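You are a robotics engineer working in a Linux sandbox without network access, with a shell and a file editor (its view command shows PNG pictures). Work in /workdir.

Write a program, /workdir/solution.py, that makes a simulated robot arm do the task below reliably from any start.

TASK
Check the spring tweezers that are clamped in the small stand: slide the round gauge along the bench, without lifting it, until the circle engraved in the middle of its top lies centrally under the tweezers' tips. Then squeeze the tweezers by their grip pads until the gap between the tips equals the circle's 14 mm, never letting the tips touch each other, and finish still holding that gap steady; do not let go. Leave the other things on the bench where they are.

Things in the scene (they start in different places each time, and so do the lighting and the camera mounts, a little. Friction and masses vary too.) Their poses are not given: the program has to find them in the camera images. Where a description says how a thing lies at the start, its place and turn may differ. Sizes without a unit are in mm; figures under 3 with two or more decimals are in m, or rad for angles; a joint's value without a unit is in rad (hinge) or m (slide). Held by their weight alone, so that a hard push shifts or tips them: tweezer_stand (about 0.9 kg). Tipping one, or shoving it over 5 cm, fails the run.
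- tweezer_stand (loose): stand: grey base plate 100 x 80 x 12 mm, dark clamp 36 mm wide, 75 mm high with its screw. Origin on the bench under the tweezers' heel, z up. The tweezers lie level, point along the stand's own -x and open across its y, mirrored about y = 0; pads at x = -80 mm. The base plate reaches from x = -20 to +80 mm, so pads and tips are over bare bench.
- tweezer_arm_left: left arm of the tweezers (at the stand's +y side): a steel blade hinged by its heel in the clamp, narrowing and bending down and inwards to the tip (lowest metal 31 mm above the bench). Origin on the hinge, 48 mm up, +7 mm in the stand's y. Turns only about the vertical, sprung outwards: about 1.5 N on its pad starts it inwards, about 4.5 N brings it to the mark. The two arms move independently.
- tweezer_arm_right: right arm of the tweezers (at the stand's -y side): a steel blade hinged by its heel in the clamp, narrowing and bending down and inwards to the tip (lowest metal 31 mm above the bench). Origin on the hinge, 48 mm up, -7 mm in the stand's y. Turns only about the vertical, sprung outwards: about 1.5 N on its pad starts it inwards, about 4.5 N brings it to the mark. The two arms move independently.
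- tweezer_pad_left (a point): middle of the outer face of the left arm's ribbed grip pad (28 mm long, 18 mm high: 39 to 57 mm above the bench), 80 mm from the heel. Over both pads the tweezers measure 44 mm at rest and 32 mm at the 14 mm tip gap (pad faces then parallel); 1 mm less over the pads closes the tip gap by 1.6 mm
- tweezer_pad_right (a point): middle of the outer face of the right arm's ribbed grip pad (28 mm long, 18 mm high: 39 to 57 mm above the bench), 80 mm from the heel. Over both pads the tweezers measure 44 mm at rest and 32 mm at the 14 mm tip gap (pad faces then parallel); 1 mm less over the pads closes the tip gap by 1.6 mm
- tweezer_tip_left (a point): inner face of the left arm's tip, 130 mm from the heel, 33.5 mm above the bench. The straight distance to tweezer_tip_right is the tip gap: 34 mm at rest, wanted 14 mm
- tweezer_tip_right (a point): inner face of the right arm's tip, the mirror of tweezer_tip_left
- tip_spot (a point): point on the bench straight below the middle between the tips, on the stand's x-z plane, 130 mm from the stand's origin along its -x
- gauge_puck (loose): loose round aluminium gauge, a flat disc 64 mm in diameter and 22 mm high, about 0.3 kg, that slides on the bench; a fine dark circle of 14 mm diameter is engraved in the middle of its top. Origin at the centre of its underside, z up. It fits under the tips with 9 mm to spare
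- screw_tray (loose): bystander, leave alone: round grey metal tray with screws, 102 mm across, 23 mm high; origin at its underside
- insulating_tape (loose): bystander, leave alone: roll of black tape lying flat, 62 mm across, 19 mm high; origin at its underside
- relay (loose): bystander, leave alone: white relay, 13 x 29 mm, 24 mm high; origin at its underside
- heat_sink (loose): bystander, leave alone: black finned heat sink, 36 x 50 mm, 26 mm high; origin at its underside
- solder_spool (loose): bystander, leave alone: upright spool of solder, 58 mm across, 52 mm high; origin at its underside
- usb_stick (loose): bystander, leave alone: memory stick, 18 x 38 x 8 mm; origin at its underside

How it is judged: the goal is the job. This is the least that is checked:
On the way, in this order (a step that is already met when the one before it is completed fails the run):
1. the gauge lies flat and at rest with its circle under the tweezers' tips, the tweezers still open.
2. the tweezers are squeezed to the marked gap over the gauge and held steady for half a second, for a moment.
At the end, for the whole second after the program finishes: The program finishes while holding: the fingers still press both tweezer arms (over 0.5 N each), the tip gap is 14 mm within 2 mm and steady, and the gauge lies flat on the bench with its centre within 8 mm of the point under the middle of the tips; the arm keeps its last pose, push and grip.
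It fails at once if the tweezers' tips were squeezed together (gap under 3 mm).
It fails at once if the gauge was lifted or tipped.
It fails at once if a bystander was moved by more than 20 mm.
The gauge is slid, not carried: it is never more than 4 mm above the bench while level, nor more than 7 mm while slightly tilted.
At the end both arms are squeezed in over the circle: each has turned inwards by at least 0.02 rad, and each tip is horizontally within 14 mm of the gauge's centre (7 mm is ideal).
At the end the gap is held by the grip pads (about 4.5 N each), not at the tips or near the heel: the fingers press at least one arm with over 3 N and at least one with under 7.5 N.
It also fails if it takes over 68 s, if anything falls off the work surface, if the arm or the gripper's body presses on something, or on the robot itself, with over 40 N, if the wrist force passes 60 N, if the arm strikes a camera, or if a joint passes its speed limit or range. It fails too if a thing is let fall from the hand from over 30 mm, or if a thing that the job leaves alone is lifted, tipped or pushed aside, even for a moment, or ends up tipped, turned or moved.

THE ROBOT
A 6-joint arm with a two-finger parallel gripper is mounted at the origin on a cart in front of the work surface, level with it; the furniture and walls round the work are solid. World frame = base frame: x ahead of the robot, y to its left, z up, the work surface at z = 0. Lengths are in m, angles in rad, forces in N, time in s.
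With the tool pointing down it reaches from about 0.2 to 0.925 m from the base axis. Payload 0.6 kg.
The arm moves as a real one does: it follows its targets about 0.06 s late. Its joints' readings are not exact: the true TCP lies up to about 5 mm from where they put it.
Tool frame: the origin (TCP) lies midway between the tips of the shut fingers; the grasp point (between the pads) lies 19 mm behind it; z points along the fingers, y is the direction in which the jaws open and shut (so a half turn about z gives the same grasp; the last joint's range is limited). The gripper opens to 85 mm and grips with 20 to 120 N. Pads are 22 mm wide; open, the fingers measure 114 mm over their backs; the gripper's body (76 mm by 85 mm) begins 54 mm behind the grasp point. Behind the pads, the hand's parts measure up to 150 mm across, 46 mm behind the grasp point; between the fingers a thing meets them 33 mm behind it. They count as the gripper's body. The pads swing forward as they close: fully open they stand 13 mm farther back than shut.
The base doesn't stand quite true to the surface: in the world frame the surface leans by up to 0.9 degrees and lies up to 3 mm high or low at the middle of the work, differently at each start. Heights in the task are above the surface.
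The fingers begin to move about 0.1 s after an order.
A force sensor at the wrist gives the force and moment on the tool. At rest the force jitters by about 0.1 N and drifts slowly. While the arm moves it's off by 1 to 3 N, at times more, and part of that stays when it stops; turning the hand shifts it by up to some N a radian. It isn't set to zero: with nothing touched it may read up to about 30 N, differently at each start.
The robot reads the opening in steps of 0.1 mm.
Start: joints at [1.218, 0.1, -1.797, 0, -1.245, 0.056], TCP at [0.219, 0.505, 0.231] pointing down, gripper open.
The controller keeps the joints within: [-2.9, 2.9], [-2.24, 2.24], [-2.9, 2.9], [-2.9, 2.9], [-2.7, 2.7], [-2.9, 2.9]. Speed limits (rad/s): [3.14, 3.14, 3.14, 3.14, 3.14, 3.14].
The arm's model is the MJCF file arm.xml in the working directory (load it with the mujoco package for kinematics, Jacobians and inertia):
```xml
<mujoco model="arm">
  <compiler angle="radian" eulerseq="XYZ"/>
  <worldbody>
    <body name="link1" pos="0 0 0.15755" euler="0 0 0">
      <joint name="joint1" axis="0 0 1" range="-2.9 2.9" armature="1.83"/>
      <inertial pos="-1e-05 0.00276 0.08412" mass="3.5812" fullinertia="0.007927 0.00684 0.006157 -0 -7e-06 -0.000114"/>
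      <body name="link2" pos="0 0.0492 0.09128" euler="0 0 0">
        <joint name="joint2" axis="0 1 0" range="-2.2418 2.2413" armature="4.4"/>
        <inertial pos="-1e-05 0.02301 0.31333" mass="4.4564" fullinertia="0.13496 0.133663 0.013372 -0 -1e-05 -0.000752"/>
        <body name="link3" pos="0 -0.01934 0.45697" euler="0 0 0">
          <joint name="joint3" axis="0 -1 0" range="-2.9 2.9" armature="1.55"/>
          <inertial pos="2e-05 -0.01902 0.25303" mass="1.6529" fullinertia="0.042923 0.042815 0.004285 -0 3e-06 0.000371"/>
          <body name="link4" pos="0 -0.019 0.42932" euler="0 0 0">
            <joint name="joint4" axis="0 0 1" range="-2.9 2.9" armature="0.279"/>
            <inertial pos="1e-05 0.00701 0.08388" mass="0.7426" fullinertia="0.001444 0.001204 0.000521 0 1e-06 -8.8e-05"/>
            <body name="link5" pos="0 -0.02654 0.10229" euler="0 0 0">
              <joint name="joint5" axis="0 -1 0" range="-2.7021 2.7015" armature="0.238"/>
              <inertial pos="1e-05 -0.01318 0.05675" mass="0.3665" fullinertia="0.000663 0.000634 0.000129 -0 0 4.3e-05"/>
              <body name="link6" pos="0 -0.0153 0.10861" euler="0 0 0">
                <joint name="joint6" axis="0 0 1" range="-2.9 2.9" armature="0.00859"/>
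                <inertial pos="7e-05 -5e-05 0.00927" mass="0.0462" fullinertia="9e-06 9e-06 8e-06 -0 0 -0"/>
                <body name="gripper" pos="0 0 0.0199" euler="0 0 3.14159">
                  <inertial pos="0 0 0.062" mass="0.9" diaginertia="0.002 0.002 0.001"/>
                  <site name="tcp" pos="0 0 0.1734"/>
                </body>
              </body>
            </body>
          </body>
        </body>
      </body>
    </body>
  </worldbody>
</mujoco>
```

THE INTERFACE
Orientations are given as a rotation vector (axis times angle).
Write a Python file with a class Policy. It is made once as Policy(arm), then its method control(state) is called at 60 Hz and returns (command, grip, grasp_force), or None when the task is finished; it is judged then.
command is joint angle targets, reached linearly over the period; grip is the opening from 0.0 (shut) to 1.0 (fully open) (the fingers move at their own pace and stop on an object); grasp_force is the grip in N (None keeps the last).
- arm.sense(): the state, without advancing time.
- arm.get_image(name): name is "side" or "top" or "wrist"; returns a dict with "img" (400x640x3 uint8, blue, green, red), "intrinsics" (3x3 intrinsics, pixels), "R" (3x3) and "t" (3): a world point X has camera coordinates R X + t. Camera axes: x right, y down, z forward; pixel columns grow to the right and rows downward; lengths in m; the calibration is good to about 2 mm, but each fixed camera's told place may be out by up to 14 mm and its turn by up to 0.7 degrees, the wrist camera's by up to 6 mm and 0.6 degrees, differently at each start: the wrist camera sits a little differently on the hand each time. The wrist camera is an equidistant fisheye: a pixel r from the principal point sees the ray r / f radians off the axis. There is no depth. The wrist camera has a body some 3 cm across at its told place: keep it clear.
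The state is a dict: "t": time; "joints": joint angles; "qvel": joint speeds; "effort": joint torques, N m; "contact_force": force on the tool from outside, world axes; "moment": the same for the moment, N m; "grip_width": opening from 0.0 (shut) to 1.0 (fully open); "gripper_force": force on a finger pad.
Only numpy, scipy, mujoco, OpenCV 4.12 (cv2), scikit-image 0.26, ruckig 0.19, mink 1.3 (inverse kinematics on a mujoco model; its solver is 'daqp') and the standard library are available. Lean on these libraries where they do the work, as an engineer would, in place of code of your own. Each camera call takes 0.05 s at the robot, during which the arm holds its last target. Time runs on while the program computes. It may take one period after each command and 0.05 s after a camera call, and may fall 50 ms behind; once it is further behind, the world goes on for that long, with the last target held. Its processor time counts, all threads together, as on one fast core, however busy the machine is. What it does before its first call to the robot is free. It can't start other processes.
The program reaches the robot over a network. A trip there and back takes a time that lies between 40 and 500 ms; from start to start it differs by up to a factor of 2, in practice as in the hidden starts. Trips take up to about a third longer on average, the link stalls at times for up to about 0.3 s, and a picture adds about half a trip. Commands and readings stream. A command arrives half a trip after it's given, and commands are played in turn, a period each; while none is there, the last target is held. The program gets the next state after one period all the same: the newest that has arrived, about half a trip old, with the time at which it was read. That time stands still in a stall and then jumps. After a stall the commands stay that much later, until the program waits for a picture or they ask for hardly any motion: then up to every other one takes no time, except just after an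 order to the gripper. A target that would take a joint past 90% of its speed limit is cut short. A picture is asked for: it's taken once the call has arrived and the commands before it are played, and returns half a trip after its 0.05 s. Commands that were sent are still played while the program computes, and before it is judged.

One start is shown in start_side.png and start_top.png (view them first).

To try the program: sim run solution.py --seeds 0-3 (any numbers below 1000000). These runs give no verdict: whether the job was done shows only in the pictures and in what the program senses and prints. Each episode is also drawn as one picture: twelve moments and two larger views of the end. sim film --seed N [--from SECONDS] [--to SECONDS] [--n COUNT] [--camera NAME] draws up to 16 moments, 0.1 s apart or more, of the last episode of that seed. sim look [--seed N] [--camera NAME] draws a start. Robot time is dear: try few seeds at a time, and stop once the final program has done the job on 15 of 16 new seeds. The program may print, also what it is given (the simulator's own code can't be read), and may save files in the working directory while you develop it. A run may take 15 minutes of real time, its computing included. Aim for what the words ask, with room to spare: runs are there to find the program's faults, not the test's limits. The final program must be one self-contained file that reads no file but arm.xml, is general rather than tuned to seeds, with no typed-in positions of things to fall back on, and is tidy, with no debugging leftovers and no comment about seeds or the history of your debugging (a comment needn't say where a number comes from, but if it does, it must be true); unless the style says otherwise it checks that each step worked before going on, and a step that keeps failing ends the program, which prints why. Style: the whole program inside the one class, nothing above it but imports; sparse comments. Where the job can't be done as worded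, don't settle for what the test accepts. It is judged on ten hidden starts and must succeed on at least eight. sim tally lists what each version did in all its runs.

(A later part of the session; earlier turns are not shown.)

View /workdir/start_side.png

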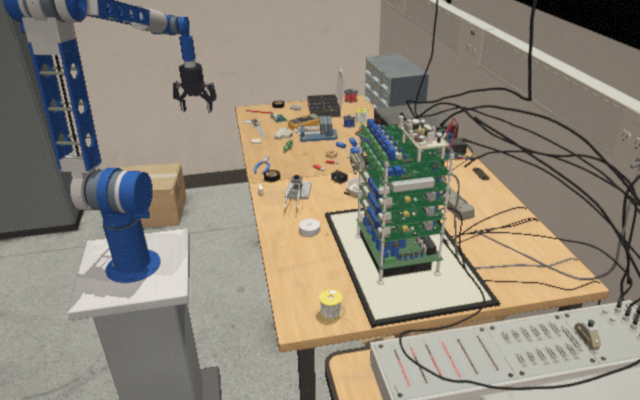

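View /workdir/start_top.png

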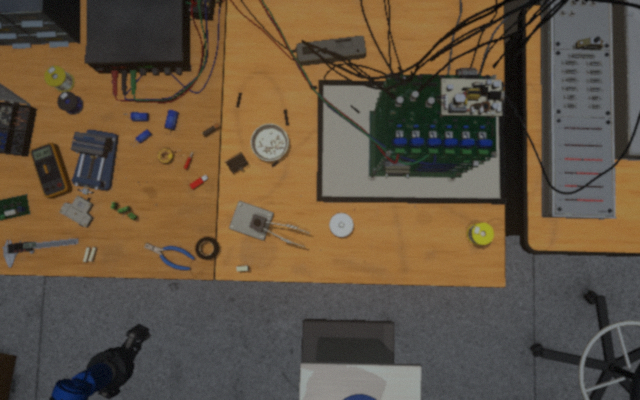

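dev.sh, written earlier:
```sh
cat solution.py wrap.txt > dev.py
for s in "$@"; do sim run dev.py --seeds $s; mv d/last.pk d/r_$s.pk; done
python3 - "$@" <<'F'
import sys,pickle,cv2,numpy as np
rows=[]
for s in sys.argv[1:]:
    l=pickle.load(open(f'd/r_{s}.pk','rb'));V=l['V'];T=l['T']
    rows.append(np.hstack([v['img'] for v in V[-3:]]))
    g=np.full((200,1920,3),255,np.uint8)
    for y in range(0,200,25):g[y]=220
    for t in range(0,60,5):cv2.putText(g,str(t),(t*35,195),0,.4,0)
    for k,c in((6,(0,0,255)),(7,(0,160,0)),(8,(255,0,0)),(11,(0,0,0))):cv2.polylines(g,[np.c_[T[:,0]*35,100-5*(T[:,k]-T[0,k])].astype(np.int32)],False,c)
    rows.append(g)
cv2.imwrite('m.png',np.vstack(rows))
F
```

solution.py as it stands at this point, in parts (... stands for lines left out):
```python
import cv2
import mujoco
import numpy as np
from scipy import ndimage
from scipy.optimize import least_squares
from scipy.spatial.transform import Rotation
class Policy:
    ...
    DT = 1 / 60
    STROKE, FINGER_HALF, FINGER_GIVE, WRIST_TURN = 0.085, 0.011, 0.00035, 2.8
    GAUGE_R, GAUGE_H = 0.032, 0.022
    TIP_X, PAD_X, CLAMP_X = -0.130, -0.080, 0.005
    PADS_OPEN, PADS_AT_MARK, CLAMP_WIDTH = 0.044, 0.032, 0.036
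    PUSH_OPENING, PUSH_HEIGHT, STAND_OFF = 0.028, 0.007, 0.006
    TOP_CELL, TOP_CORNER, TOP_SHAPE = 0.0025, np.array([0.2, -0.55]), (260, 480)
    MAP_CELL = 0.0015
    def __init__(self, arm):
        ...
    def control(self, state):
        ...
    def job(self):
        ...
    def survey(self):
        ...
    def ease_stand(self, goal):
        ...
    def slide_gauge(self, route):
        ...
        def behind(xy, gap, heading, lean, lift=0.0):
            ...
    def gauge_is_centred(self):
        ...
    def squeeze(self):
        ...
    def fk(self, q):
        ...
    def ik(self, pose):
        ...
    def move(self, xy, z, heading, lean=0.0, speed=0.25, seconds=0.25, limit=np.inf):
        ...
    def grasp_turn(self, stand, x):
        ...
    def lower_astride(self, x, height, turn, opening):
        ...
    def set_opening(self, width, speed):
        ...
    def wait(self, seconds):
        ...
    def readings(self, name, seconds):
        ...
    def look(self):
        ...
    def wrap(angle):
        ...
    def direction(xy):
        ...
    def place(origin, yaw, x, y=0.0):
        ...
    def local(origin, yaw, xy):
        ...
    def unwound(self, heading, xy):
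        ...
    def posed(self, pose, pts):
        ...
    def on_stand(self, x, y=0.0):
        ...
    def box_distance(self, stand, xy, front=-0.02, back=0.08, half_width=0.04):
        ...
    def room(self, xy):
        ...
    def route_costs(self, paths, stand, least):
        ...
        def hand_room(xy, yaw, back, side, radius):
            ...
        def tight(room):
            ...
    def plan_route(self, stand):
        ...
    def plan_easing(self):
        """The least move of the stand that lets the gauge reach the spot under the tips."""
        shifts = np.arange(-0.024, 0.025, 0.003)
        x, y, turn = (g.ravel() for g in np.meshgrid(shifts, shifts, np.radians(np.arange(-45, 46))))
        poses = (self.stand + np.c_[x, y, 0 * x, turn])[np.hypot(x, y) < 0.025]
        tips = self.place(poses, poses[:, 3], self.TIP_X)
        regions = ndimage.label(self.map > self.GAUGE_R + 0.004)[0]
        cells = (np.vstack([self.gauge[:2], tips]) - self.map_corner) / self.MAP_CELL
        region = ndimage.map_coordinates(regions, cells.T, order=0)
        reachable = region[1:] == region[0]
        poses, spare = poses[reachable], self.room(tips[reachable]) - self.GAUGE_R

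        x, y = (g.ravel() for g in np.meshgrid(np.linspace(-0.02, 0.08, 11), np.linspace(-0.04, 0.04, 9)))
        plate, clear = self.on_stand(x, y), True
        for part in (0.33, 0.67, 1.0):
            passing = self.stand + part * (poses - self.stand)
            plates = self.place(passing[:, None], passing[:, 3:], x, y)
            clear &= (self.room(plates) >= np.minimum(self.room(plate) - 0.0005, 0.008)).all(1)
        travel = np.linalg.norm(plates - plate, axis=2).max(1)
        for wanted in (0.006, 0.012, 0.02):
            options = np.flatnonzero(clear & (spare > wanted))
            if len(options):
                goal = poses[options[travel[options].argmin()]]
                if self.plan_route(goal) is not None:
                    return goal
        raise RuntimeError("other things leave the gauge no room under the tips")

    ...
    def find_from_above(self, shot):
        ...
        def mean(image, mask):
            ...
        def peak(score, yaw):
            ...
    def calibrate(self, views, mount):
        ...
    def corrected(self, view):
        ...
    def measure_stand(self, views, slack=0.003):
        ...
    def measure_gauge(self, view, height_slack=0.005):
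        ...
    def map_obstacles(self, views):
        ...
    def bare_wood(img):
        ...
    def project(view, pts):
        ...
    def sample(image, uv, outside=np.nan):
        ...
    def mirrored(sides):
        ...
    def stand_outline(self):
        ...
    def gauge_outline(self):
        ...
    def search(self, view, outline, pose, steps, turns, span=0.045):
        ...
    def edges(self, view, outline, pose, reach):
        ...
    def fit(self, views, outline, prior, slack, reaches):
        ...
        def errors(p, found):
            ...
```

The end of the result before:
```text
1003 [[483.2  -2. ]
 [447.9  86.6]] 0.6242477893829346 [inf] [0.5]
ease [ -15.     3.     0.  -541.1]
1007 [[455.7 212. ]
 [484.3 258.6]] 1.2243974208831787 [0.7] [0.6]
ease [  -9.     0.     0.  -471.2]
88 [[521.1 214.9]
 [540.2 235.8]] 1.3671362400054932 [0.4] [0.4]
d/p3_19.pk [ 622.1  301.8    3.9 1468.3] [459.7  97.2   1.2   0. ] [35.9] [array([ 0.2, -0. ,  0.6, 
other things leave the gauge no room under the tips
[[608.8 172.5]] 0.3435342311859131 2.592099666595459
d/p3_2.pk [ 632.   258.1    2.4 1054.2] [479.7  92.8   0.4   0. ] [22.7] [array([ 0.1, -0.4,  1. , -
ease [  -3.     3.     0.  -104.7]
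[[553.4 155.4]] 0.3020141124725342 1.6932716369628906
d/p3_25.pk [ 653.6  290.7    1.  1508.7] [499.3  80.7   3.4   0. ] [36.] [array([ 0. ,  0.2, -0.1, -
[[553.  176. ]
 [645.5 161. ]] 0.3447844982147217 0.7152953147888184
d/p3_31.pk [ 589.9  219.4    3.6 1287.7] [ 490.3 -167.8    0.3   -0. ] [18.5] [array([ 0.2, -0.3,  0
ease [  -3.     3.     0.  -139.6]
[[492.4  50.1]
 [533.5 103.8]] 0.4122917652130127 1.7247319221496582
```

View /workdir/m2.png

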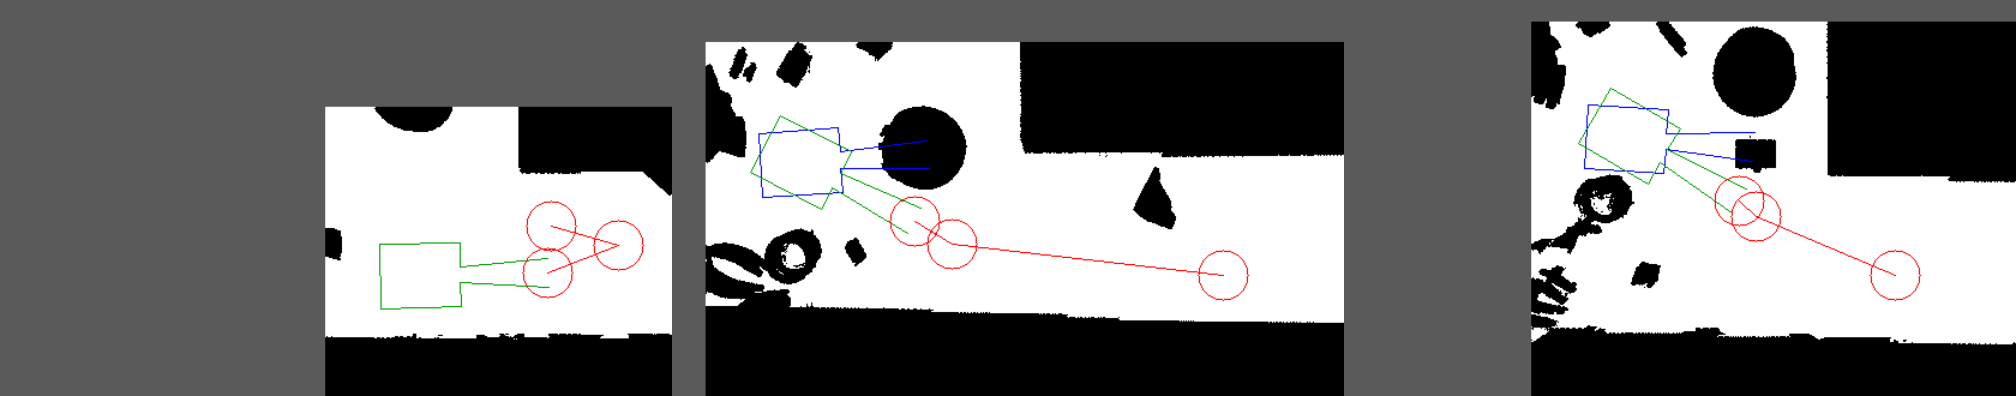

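```bash
cd /workdir; python3 - <<'E'
s=open('solution.py').read()
a="        regions = ndimage.label(self.map > self.GAUGE_R + 0.004)[0]\n"
assert a in s
s=s.replace(a,'''        xy = self.map_corner + np.dstack(np.indices(self.map.shape)) * self.MAP_CELL
        regions = ndimage.label(np.minimum(self.map, self.box_distance(self.stand, xy)) > self.GAUGE_R + 0.004)[0]
''')
open('solution.py','w').write(s)
E
python3 t_plan.py | cut -c1-100; rm m.png; bash dev.sh 1003 1007
```

View /workdir/m.png

```text
d/p3_19.pk [ 622.1  301.8    3.9 1468.3] [459.7  97.2   1.2   0. ] [35.9] [array([ 0.2, -0. ,  0.6, 
ease [ -24.     6.     0.  -785.4]
[[482.5 196.4]
 [497.2 225.8]] 0.35977768898010254 1.9825921058654785
d/p3_2.pk [ 632.   258.1    2.4 1054.2] [479.7  92.8   0.4   0. ] [22.7] [array([ 0.1, -0.4,  1. , -
ease [  -3.     3.     0.  -104.7]
[[553.4 155.4]] 0.3011500835418701 1.818694829940796
d/p3_25.pk [ 653.6  290.7    1.  1508.7] [499.3  80.7   3.4   0. ] [36.] [array([ 0. ,  0.2, -0.1, -
[[553.  176. ]
 [645.5 161. ]] 0.3476221561431885 0.7182869911193848
d/p3_31.pk [ 589.9  219.4    3.6 1287.7] [ 490.3 -167.8    0.3   -0. ] [18.5] [array([ 0.2, -0.3,  0
ease [  -3.     3.     0.  -139.6]
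[[492.4  50.1]
 [533.5 103.8]] 0.4029347896575928 1.9866132736206055
seed 1003: ran (35.81 s, 0.96 s of it while the program computed)
  peaks (forces smoothed over 0.04 s; joint_speed as a share of its limit): {'wrist_N': 2.77, 'joint_speed': 0.62}
  printed:
    9.6 32 [ -3.    1.6   1.5 -10.2] [  1.   -0.4   1.5 -10.2] 1.0
    9.6 128 [ 445.4  216.6    2.4 1590. ] [ 1.4  1.2  2.4 -7. ] 0.8
    9.6 67 [506.9  82.6   2.8  -0. ] [-0.6  1.1  2.8 -0. ] 1.0
    route [483.2  -2.  447.9  86.6]
    14.2 67 [483.1  -1.5   1.4  -0. ] [-0.   0.5 -1.3 -0. ] 0.91
    22.4 67 [451.5  79.    1.6  -0. ] [ 0.7 -0.2 -1.  -0. ] 0.87
    23.4 67 [448.3  86.7   1.6  -0. ] [ 0.6 -0.2 -1.  -0. ] 0.87
    27.6 128 [ 445.6  216.2    2.8 1587.7] [ 0.2 -0.3  0.4 -2.3] 0.52
    27.6 67 [448.   86.4   2.4  -0. ] [-0.2 -0.4  0.8  0. ] 0.96
    The gauge lies 0.3 mm from the spot under the tips.
    Holding the tweezers at the mark: fingers 31.7 mm apart, 4.5 N on a pad, -0.1 N sideways
seed 1003 drawn, picture: /workdir/pics/film_29_1003.png
1 run
seed 1007: ran (50.48 s, 0.98 s of it while the program computed)
  peaks (forces smoothed over 0.04 s; joint_speed as a share of its limit): {'wrist_N': 5.29, 'joint_speed': 0.72}
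  printed:
    12.9 32 [ 4.3 -1.4  1.3  4.6] [ 1.3 -0.4  1.3  4.6] 1.0
    12.9 128 [ 559.2  370.9   -0.8 1632.5] [-0.9  1.6 -0.8  9.3] 0.44
    12.9 67 [ 416.5 -127.6    0.5   -0. ] [-2.5  0.4  0.5 -0. ] 1.0
    route None
    route [455.7 212.  484.3 258.6]
    23.6 128 [ 546.2  373.7   -0.7 1094.6] [ 1.9 -0.2  0.1  3.2] 0.74
    No room for the gauge under the tips: eased the stand by 13 mm and 31 degrees.
    route [463.3 235.2 486.6 258.1]
    34.5 67 [463.3 234.5  -1.7  -0. ] [-0.  -0.7 -1.2 -0. ] 0.94
    36.9 67 [480.9 252.9  -1.6  -0. ] [-0.   0.5 -1.1  0. ] 0.88
    37.9 67 [485.8 257.8  -1.6  -0. ] [-0.6 -0.1 -1.  -0. ] 0.88
    38.6 67 [486.2 258.3  -1.6  -0. ] [-0.7 -0.1 -1.  -0. ] 0.88
    42.2 128 [ 546.1  373.4   -0.5 1093.2] [-0.1 -0.3  0.2 -1.3] 0.52
    42.2 67 [485.7 258.5  -1.4  -0. ] [-0.5  0.1  0.2  0. ] 0.96
    The gauge lies 0.8 mm from the spot under the tips.
    Holding the tweezers at the mark: fingers 31.7 mm apart, 4.5 N on a pad, -0.7 N sideways
seed 1007 drawn, picture: /workdir/pics/film_30_1007.png
1 run
```

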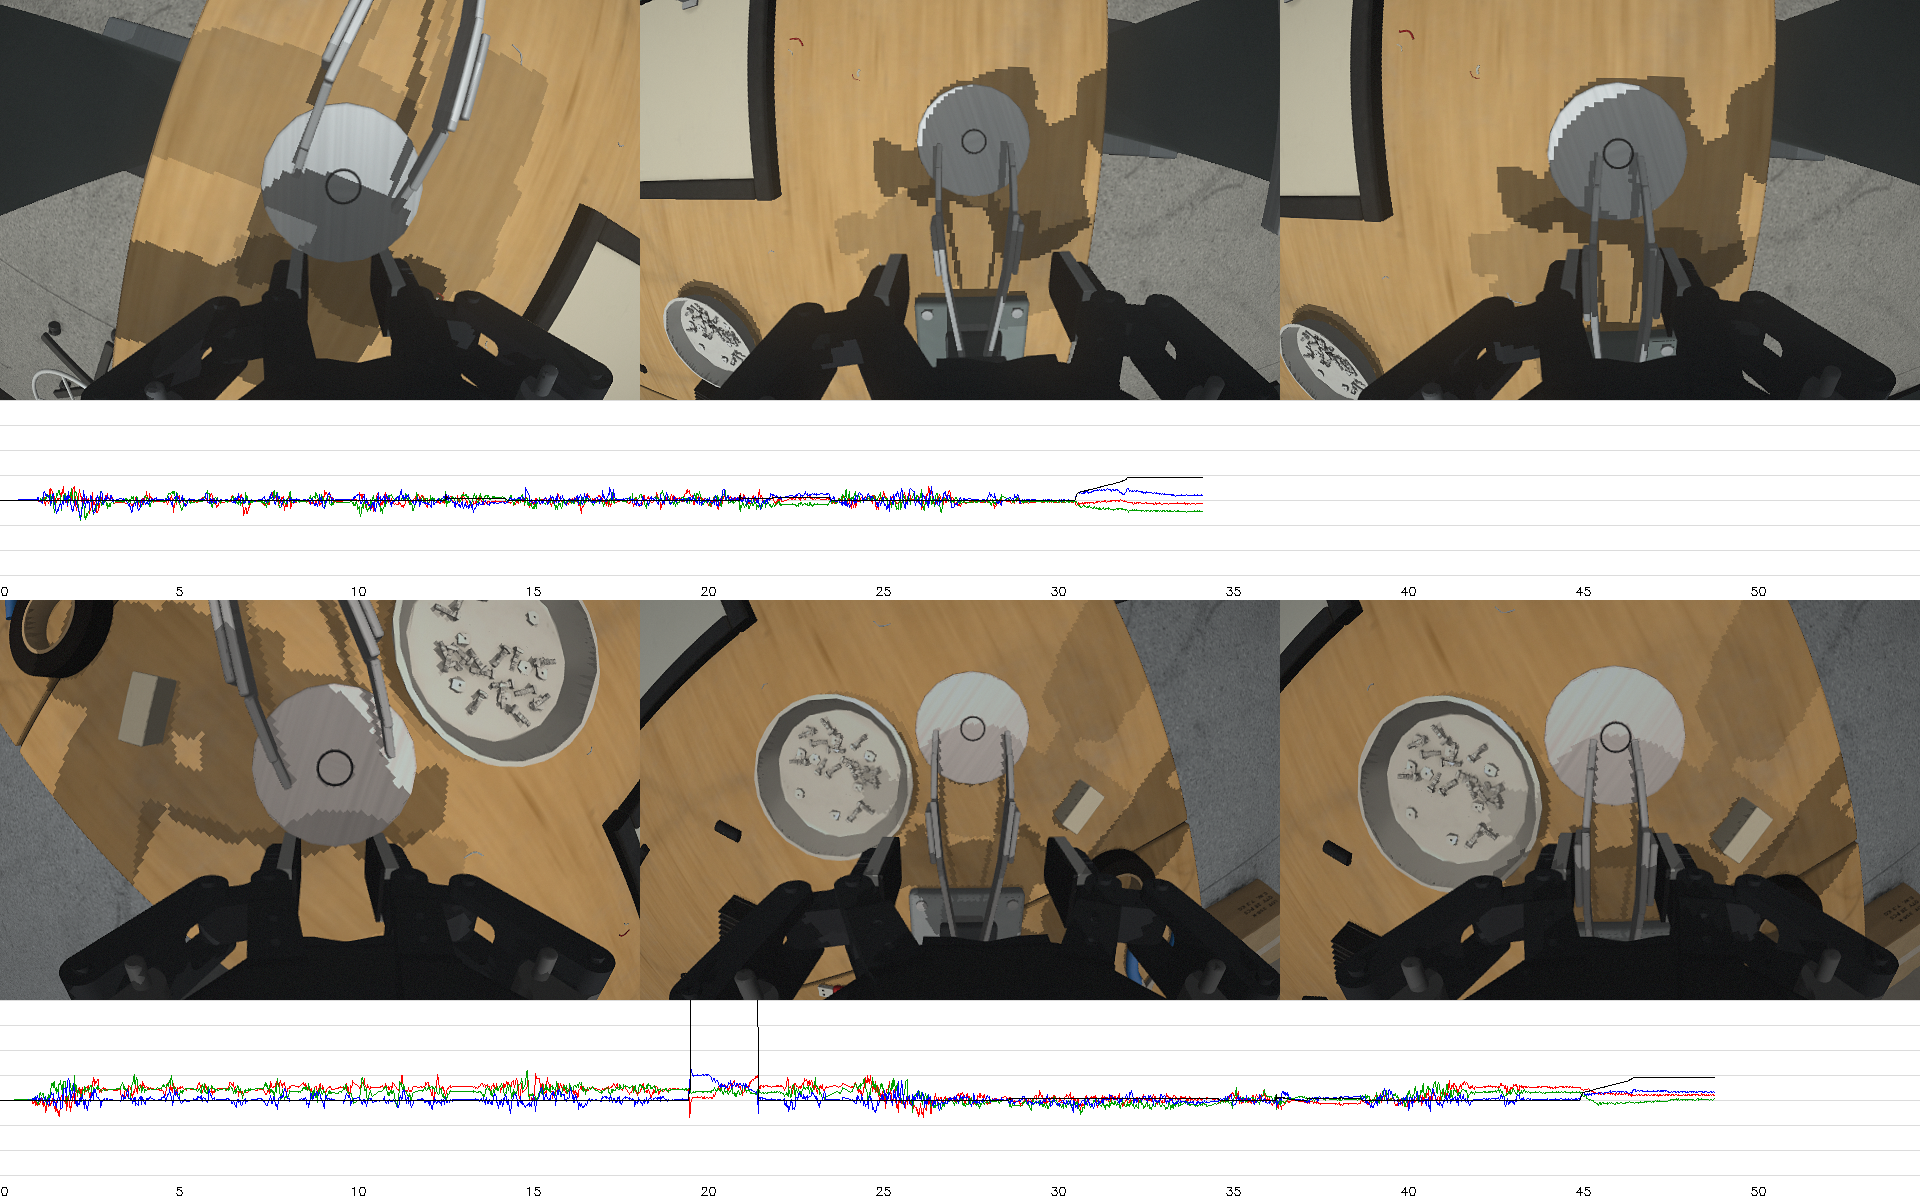

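```bash
cd /workdir; sim run solution.py --seeds 2000-2003 --film | tee f1.log; sim run solution.py --seeds 2004-2007 --film | tee -a f1.log
```

```text
seed 2000: ran (34.21 s, 0.97 s of it while the program computed)
  peaks (forces smoothed over 0.04 s; joint_speed as a share of its limit): {'wrist_N': 3.52, 'joint_speed': 0.6}
  printed:
    The gauge lies 1.4 mm from the spot under the tips.
    Holding the tweezers at the mark: fingers 31.7 mm apart, 4.2 N on a pad, -0.1 N sideways
seed 2001: ran (35.57 s, 0.99 s of it while the program computed)
  peaks (forces smoothed over 0.04 s; joint_speed as a share of its limit): {'wrist_N': 3.97, 'joint_speed': 0.6}
  printed:
    The gauge lies 1.2 mm from the spot under the tips.
    Holding the tweezers at the mark: fingers 31.7 mm apart, 4.2 N on a pad, 0.3 N sideways
seed 2002: ran (30.95 s, 0.95 s of it while the program computed)
  peaks (forces smoothed over 0.04 s; joint_speed as a share of its limit): {'wrist_N': 2.49, 'joint_speed': 0.59}
  printed:
    The gauge lies 1.7 mm from the spot under the tips.
    Holding the tweezers at the mark: fingers 31.7 mm apart, 4.4 N on a pad, -0.2 N sideways
seed 2003: ran (34.33 s, 1.0 s of it while the program computed)
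  peaks (forces smoothed over 0.04 s; joint_speed as a share of its limit): {'wrist_N': 3.24, 'joint_speed': 0.6}
  printed:
    The gauge lies 0.6 mm from the spot under the tips.
    Holding the tweezers at the mark: fingers 31.7 mm apart, 4.5 N on a pad, -0.6 N sideways
seed 2000 drawn, picture: /workdir/pics/film_34_2000.png
seed 2001 drawn, picture: /workdir/pics/film_34_2001.png
seed 2002 drawn, picture: /workdir/pics/film_34_2002.png
seed 2003 drawn, picture: /workdir/pics/film_34_2003.png
4 run
seed 2004: ran (30.36 s, 1.27 s of it while the program computed)
  peaks (forces smoothed over 0.04 s; joint_speed as a share of its limit): {'wrist_N': 2.46, 'joint_speed': 0.74}
  printed:
    The gauge lies 1.0 mm from the spot under the tips.
    Holding the tweezers at the mark: fingers 31.7 mm apart, 4.3 N on a pad, -0.4 N sideways
seed 2005: ran (29.47 s, 1.19 s of it while the program computed)
  peaks (forces smoothed over 0.04 s; joint_speed as a share of its limit): {'wrist_N': 2.75, 'joint_speed': 0.57}
  printed:
    The gauge lies 1.0 mm from the spot under the tips.
    Holding the tweezers at the mark: fingers 31.7 mm apart, 4.4 N on a pad, 0.3 N sideways
seed 2006: ran (32.25 s, 0.88 s of it while the program computed)
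  peaks (forces smoothed over 0.04 s; joint_speed as a share of its limit): {'wrist_N': 3.47, 'joint_speed': 0.59}
  printed:
    The gauge lies 2.2 mm from the spot under the tips.
    Holding the tweezers at the mark: fingers 31.7 mm apart, 4.5 N on a pad, -0.4 N sideways
seed 2007: ran (33.02 s, 0.98 s of it while the program computed)
  peaks (forces smoothed over 0.04 s; joint_speed as a share of its limit): {'wrist_N': 3.02, 'joint_speed': 0.59}
  printed:
    The gauge lies 0.9 mm from the spot under the tips.
    Holding the tweezers at the mark: fingers 31.7 mm apart, 4.5 N on a pad, 0.5 N sideways
seed 2004 drawn, picture: /workdir/pics/film_38_2004.png
seed 2005 drawn, picture: /workdir/pics/film_38_2005.png
seed 2006 drawn, picture: /workdir/pics/film_38_2006.png
seed 2007 drawn, picture: /workdir/pics/film_38_2007.png
4 run
```

```bash
cd /workdir; sim run solution.py --seeds 2008-2011 --film | tee -a f1.log; sim run solution.py --seeds 2012-2015 --film | tee -a f1.log; python3 -c "
import cv2,numpy as np,glob
I=[cv2.imread(glob.glob(f'pics/film_*_{s}.png')[0])[675:,:600] for s in range(2000,2016)]
cv2.imwrite('m.png',cv2.resize(np.vstack([np.hstack(I[i:i+4]) for i in range(0,16,4)]),None,fx=.83,fy=.83,interpolation=cv2.INTER_AREA))"
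```

View /workdir/m.png

```text
seed 2008: ran (34.18 s, 1.07 s of it while the program computed)
  peaks (forces smoothed over 0.04 s; joint_speed as a share of its limit): {'wrist_N': 2.82, 'joint_speed': 0.61}
  printed:
    The gauge lies 0.5 mm from the spot under the tips.
    Holding the tweezers at the mark: fingers 31.7 mm apart, 4.4 N on a pad, 0.5 N sideways
seed 2009: ran (37.57 s, 0.97 s of it while the program computed)
  peaks (forces smoothed over 0.04 s; joint_speed as a share of its limit): {'wrist_N': 2.65, 'joint_speed': 0.6}
  printed:
    The gauge lies 1.1 mm from the spot under the tips.
    Holding the tweezers at the mark: fingers 31.7 mm apart, 4.5 N on a pad, 0.6 N sideways
seed 2010: ran (50.73 s, 1.45 s of it while the program computed)
  peaks (forces smoothed over 0.04 s; joint_speed as a share of its limit): {'wrist_N': 4.45, 'joint_speed': 0.64}
  printed:
    No room for the gauge under the tips: eased the stand by 2 mm and 10 degrees.
    The gauge lies 0.9 mm from the spot under the tips.
    Holding the tweezers at the mark: fingers 31.7 mm apart, 4.3 N on a pad, -0.4 N sideways
seed 2011: ran (34.76 s, 0.74 s of it while the program computed)
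  peaks (forces smoothed over 0.04 s; joint_speed as a share of its limit): {'wrist_N': 2.49, 'joint_speed': 0.6}
  printed:
    The gauge lies 0.7 mm from the spot under the tips.
    Holding the tweezers at the mark: fingers 31.7 mm apart, 4.5 N on a pad, 0.3 N sideways
seed 2008 drawn, picture: /workdir/pics/film_42_2008.png
seed 2009 drawn, picture: /workdir/pics/film_42_2009.png
seed 2010 drawn, picture: /workdir/pics/film_42_2010.png
seed 2011 drawn, picture: /workdir/pics/film_42_2011.png
4 run
seed 2012: ran (40.32 s, 1.5 s of it while the program computed)
  peaks (forces smoothed over 0.04 s; joint_speed as a share of its limit): {'wrist_N': 1.79, 'joint_speed': 0.62}
  printed:
    The gauge lies 5.3 mm from the spot under the tips.
    The gauge lies 5.1 mm from the spot under the tips.
    The gauge lies 5.1 mm from the spot under the tips.
    Stopped: the gauge would not slide to the spot under the tips
seed 2013: ran (34.59 s, 1.21 s of it while the program computed)
  peaks (forces smoothed over 0.04 s; joint_speed as a share of its limit): {'wrist_N': 3.1, 'joint_speed': 0.6}
  printed:
    The gauge lies 0.9 mm from the spot under the tips.
    Holding the tweezers at the mark: fingers 31.7 mm apart, 4.5 N on a pad, 0.5 N sideways
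seed 2014: ran (29.54 s, 0.81 s of it while the program computed)
  peaks (forces smoothed over 0.04 s; joint_speed as a share of its limit): {'wrist_N': 2.59, 'joint_speed': 0.56}
  printed:
    The gauge lies 0.5 mm from the spot under the tips.
    Holding the tweezers at the mark: fingers 31.7 mm apart, 4.4 N on a pad, 0.3 N sideways
seed 2015: ran (34.28 s, 1.51 s of it while the program computed)
  peaks (forces smoothed over 0.04 s; joint_speed as a share of its limit): {'wrist_N': 3.06, 'joint_speed': 0.6}
  printed:
    The gauge lies 2.1 mm from the spot under the tips.
    Holding the tweezers at the mark: fingers 31.7 mm apart, 4.3 N on a pad, -0.7 N sideways
seed 2012 drawn, picture: /workdir/pics/film_46_2012.png
seed 2013 drawn, picture: /workdir/pics/film_46_2013.png
seed 2014 drawn, picture: /workdir/pics/film_46_2014.png
seed 2015 drawn, picture: /workdir/pics/film_46_2015.png
4 run
```

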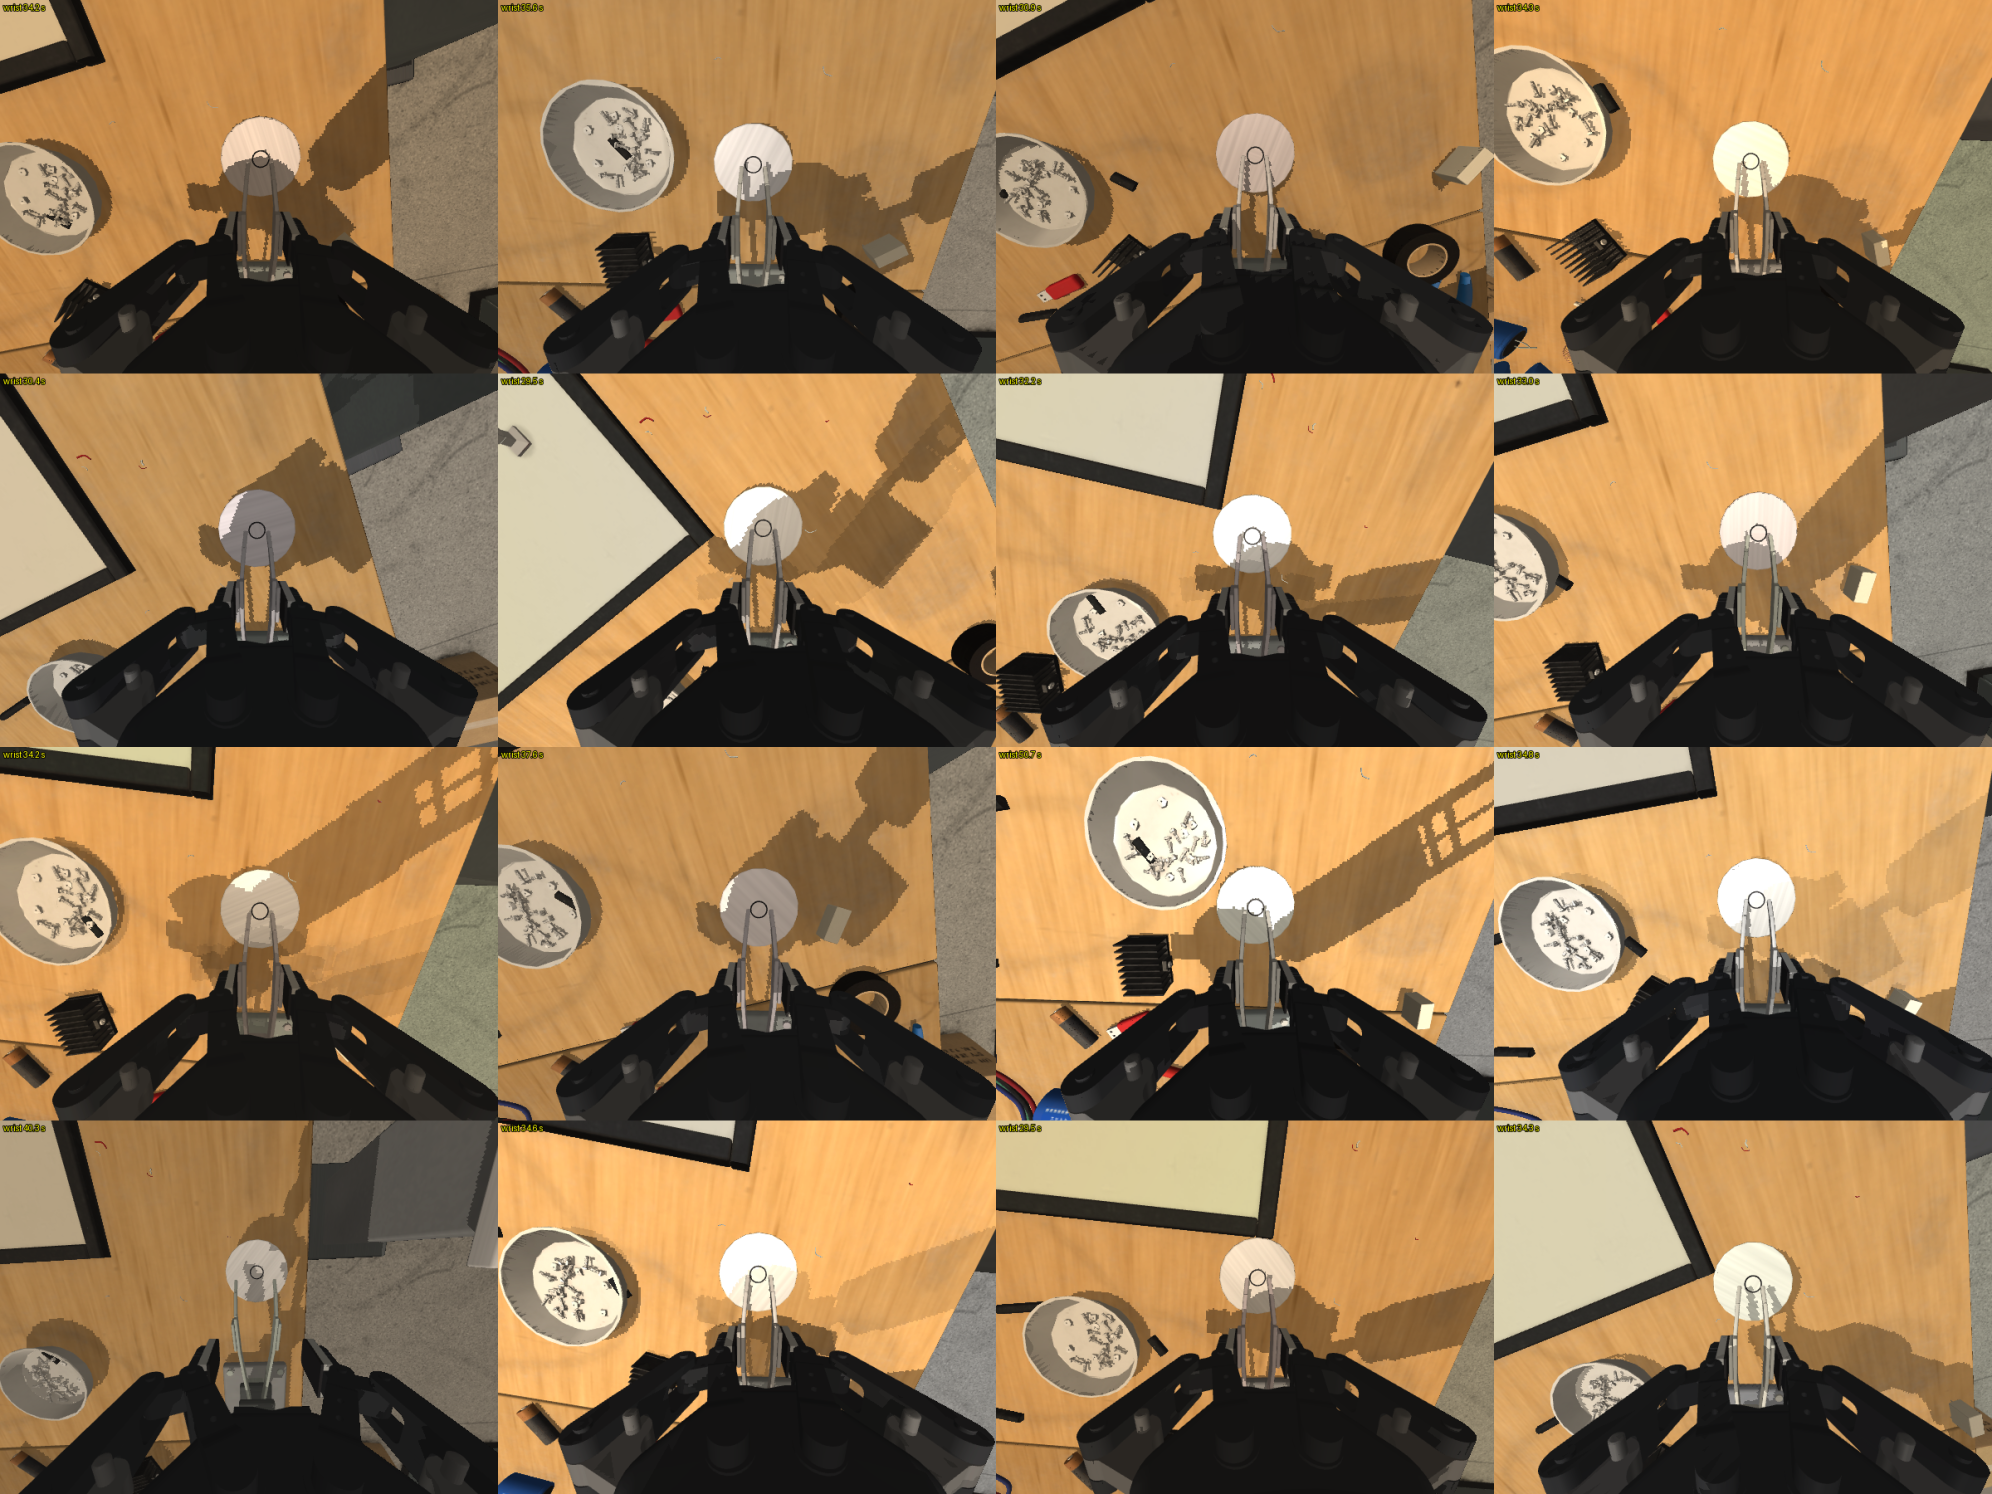

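```bash
cd /workdir; for s in $(seq 2000 2015); do sim film --seed $s --n 2 --camera top | grep -o '/workdir[^ ]*png'; done > fl.txt; rm m.png; python3 -c "
import cv2,numpy as np
O=[]
for f in open('fl.txt').read().split():
    i=cv2.imread(f);h,w=i.shape[:2];W=h*4//3
    d=cv2.absdiff(i[:,:W],i[:,W:2*W]);O.append(cv2.resize(cv2.addWeighted(d,2,i[:,:W],.25,0)[int(.25*h):int(.72*h),int(.2*W):int(.88*W)],(490,254)))
print(i.shape)
cv2.imwrite('m.png',np.vstack([np.hstack(O[i:i+4]) for i in range(0,16,4)]))"; sim tally; mkdir -p dev; mv base.py probe*.py t_*.py u.py v1.py vis.txt wrap*.txt dev.py dev.sh f1.log fl.txt m2.png m3.png d tops dev/; grep -n '#\|open(' solution.py; wc -l solution.py
```

View /workdir/m.png

```text
(450, 1200, 3)
version 1, probe0.py: 1 runs, on seeds 4; peak wrist force 0 N, highest fall 0 mm, largest shift of a thing to be left alone 0 mm
version 2, probe1.py: 3 runs, on seeds 9,20,31; peak wrist force 3 N, highest fall 0 mm, largest shift of a thing to be left alone 0 mm
version 3, probe2.py: 1 runs, on seeds 31; peak wrist force 17 N, highest fall 0 mm, largest shift of a thing to be left alone 0 mm
version 4, probe3.py: 4 runs, on seeds 2,19,25,31; peak wrist force 2 N, highest fall 0 mm, largest shift of a thing to be left alone 0 mm
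version 5, dev.py: 2 runs, on seeds 0,31; peak wrist force 9 N, highest fall 0 mm, largest shift of a thing to be left alone 0 mm
version 6, dev.py: 3 runs, on seeds 4,25,28; peak wrist force 3 N, highest fall 0 mm, largest shift of a thing to be left alone 0 mm
version 7, dev.py: 3 runs, on seeds 39,42,88; peak wrist force 5 N, highest fall 0 mm, largest shift of a thing to be left alone 0 mm
version 8, dev.py: 1 runs, on seeds 63; peak wrist force 4 N, highest fall 0 mm, largest shift of a thing to be left alone 0 mm
version 9, solution.py: 8 runs, on seeds 1000-1007; peak wrist force 4 N, highest fall 0 mm, largest shift of a thing to be left alone 0 mm
version 10, dev.py: 2 runs, on seeds 1003,1007; peak wrist force 2 N, highest fall 0 mm, largest shift of a thing to be left alone 0 mm
version 11, dev.py: 2 runs, on seeds 1003,1007; peak wrist force 5 N, highest fall 0 mm, largest shift of a thing to be left alone 0 mm
version 12, solution.py as it stands: 16 runs, on seeds 2000-2015; peak wrist force 4 N, highest fall 0 mm, largest shift of a thing to be left alone 0 mm
47:    # The job
133:            # Leaning back keeps the knuckles off the blades when coming in from the side.
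176:        # The hand rises as the fingers swing forward and follows the pads' arc, so as not to drag on the stand.
183:        # The two springs push back equally once the hand is midway between them.
199:    # Motion
271:    # Geometry
307:    # Planning
386:    # Vision
467:        # Seams, clippings and the blades overhead are thinner than any bystander.
561 solution.py
```

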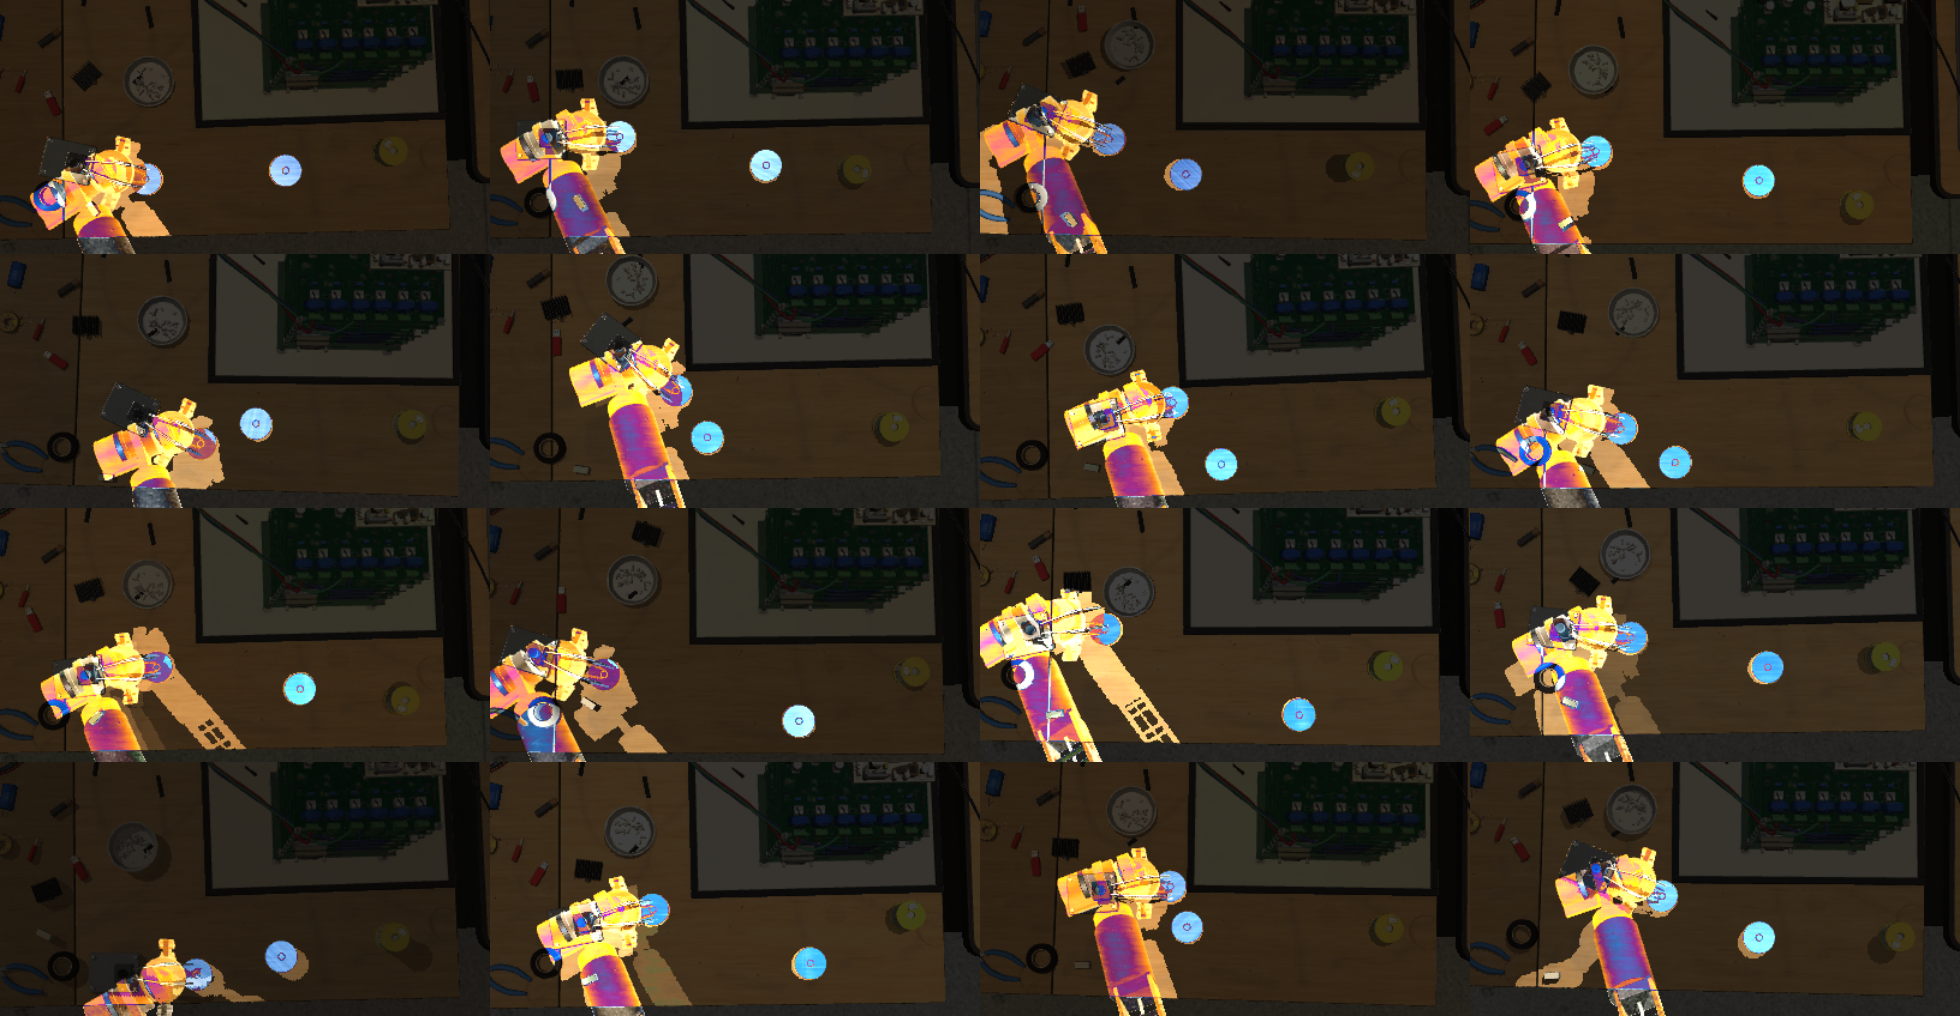

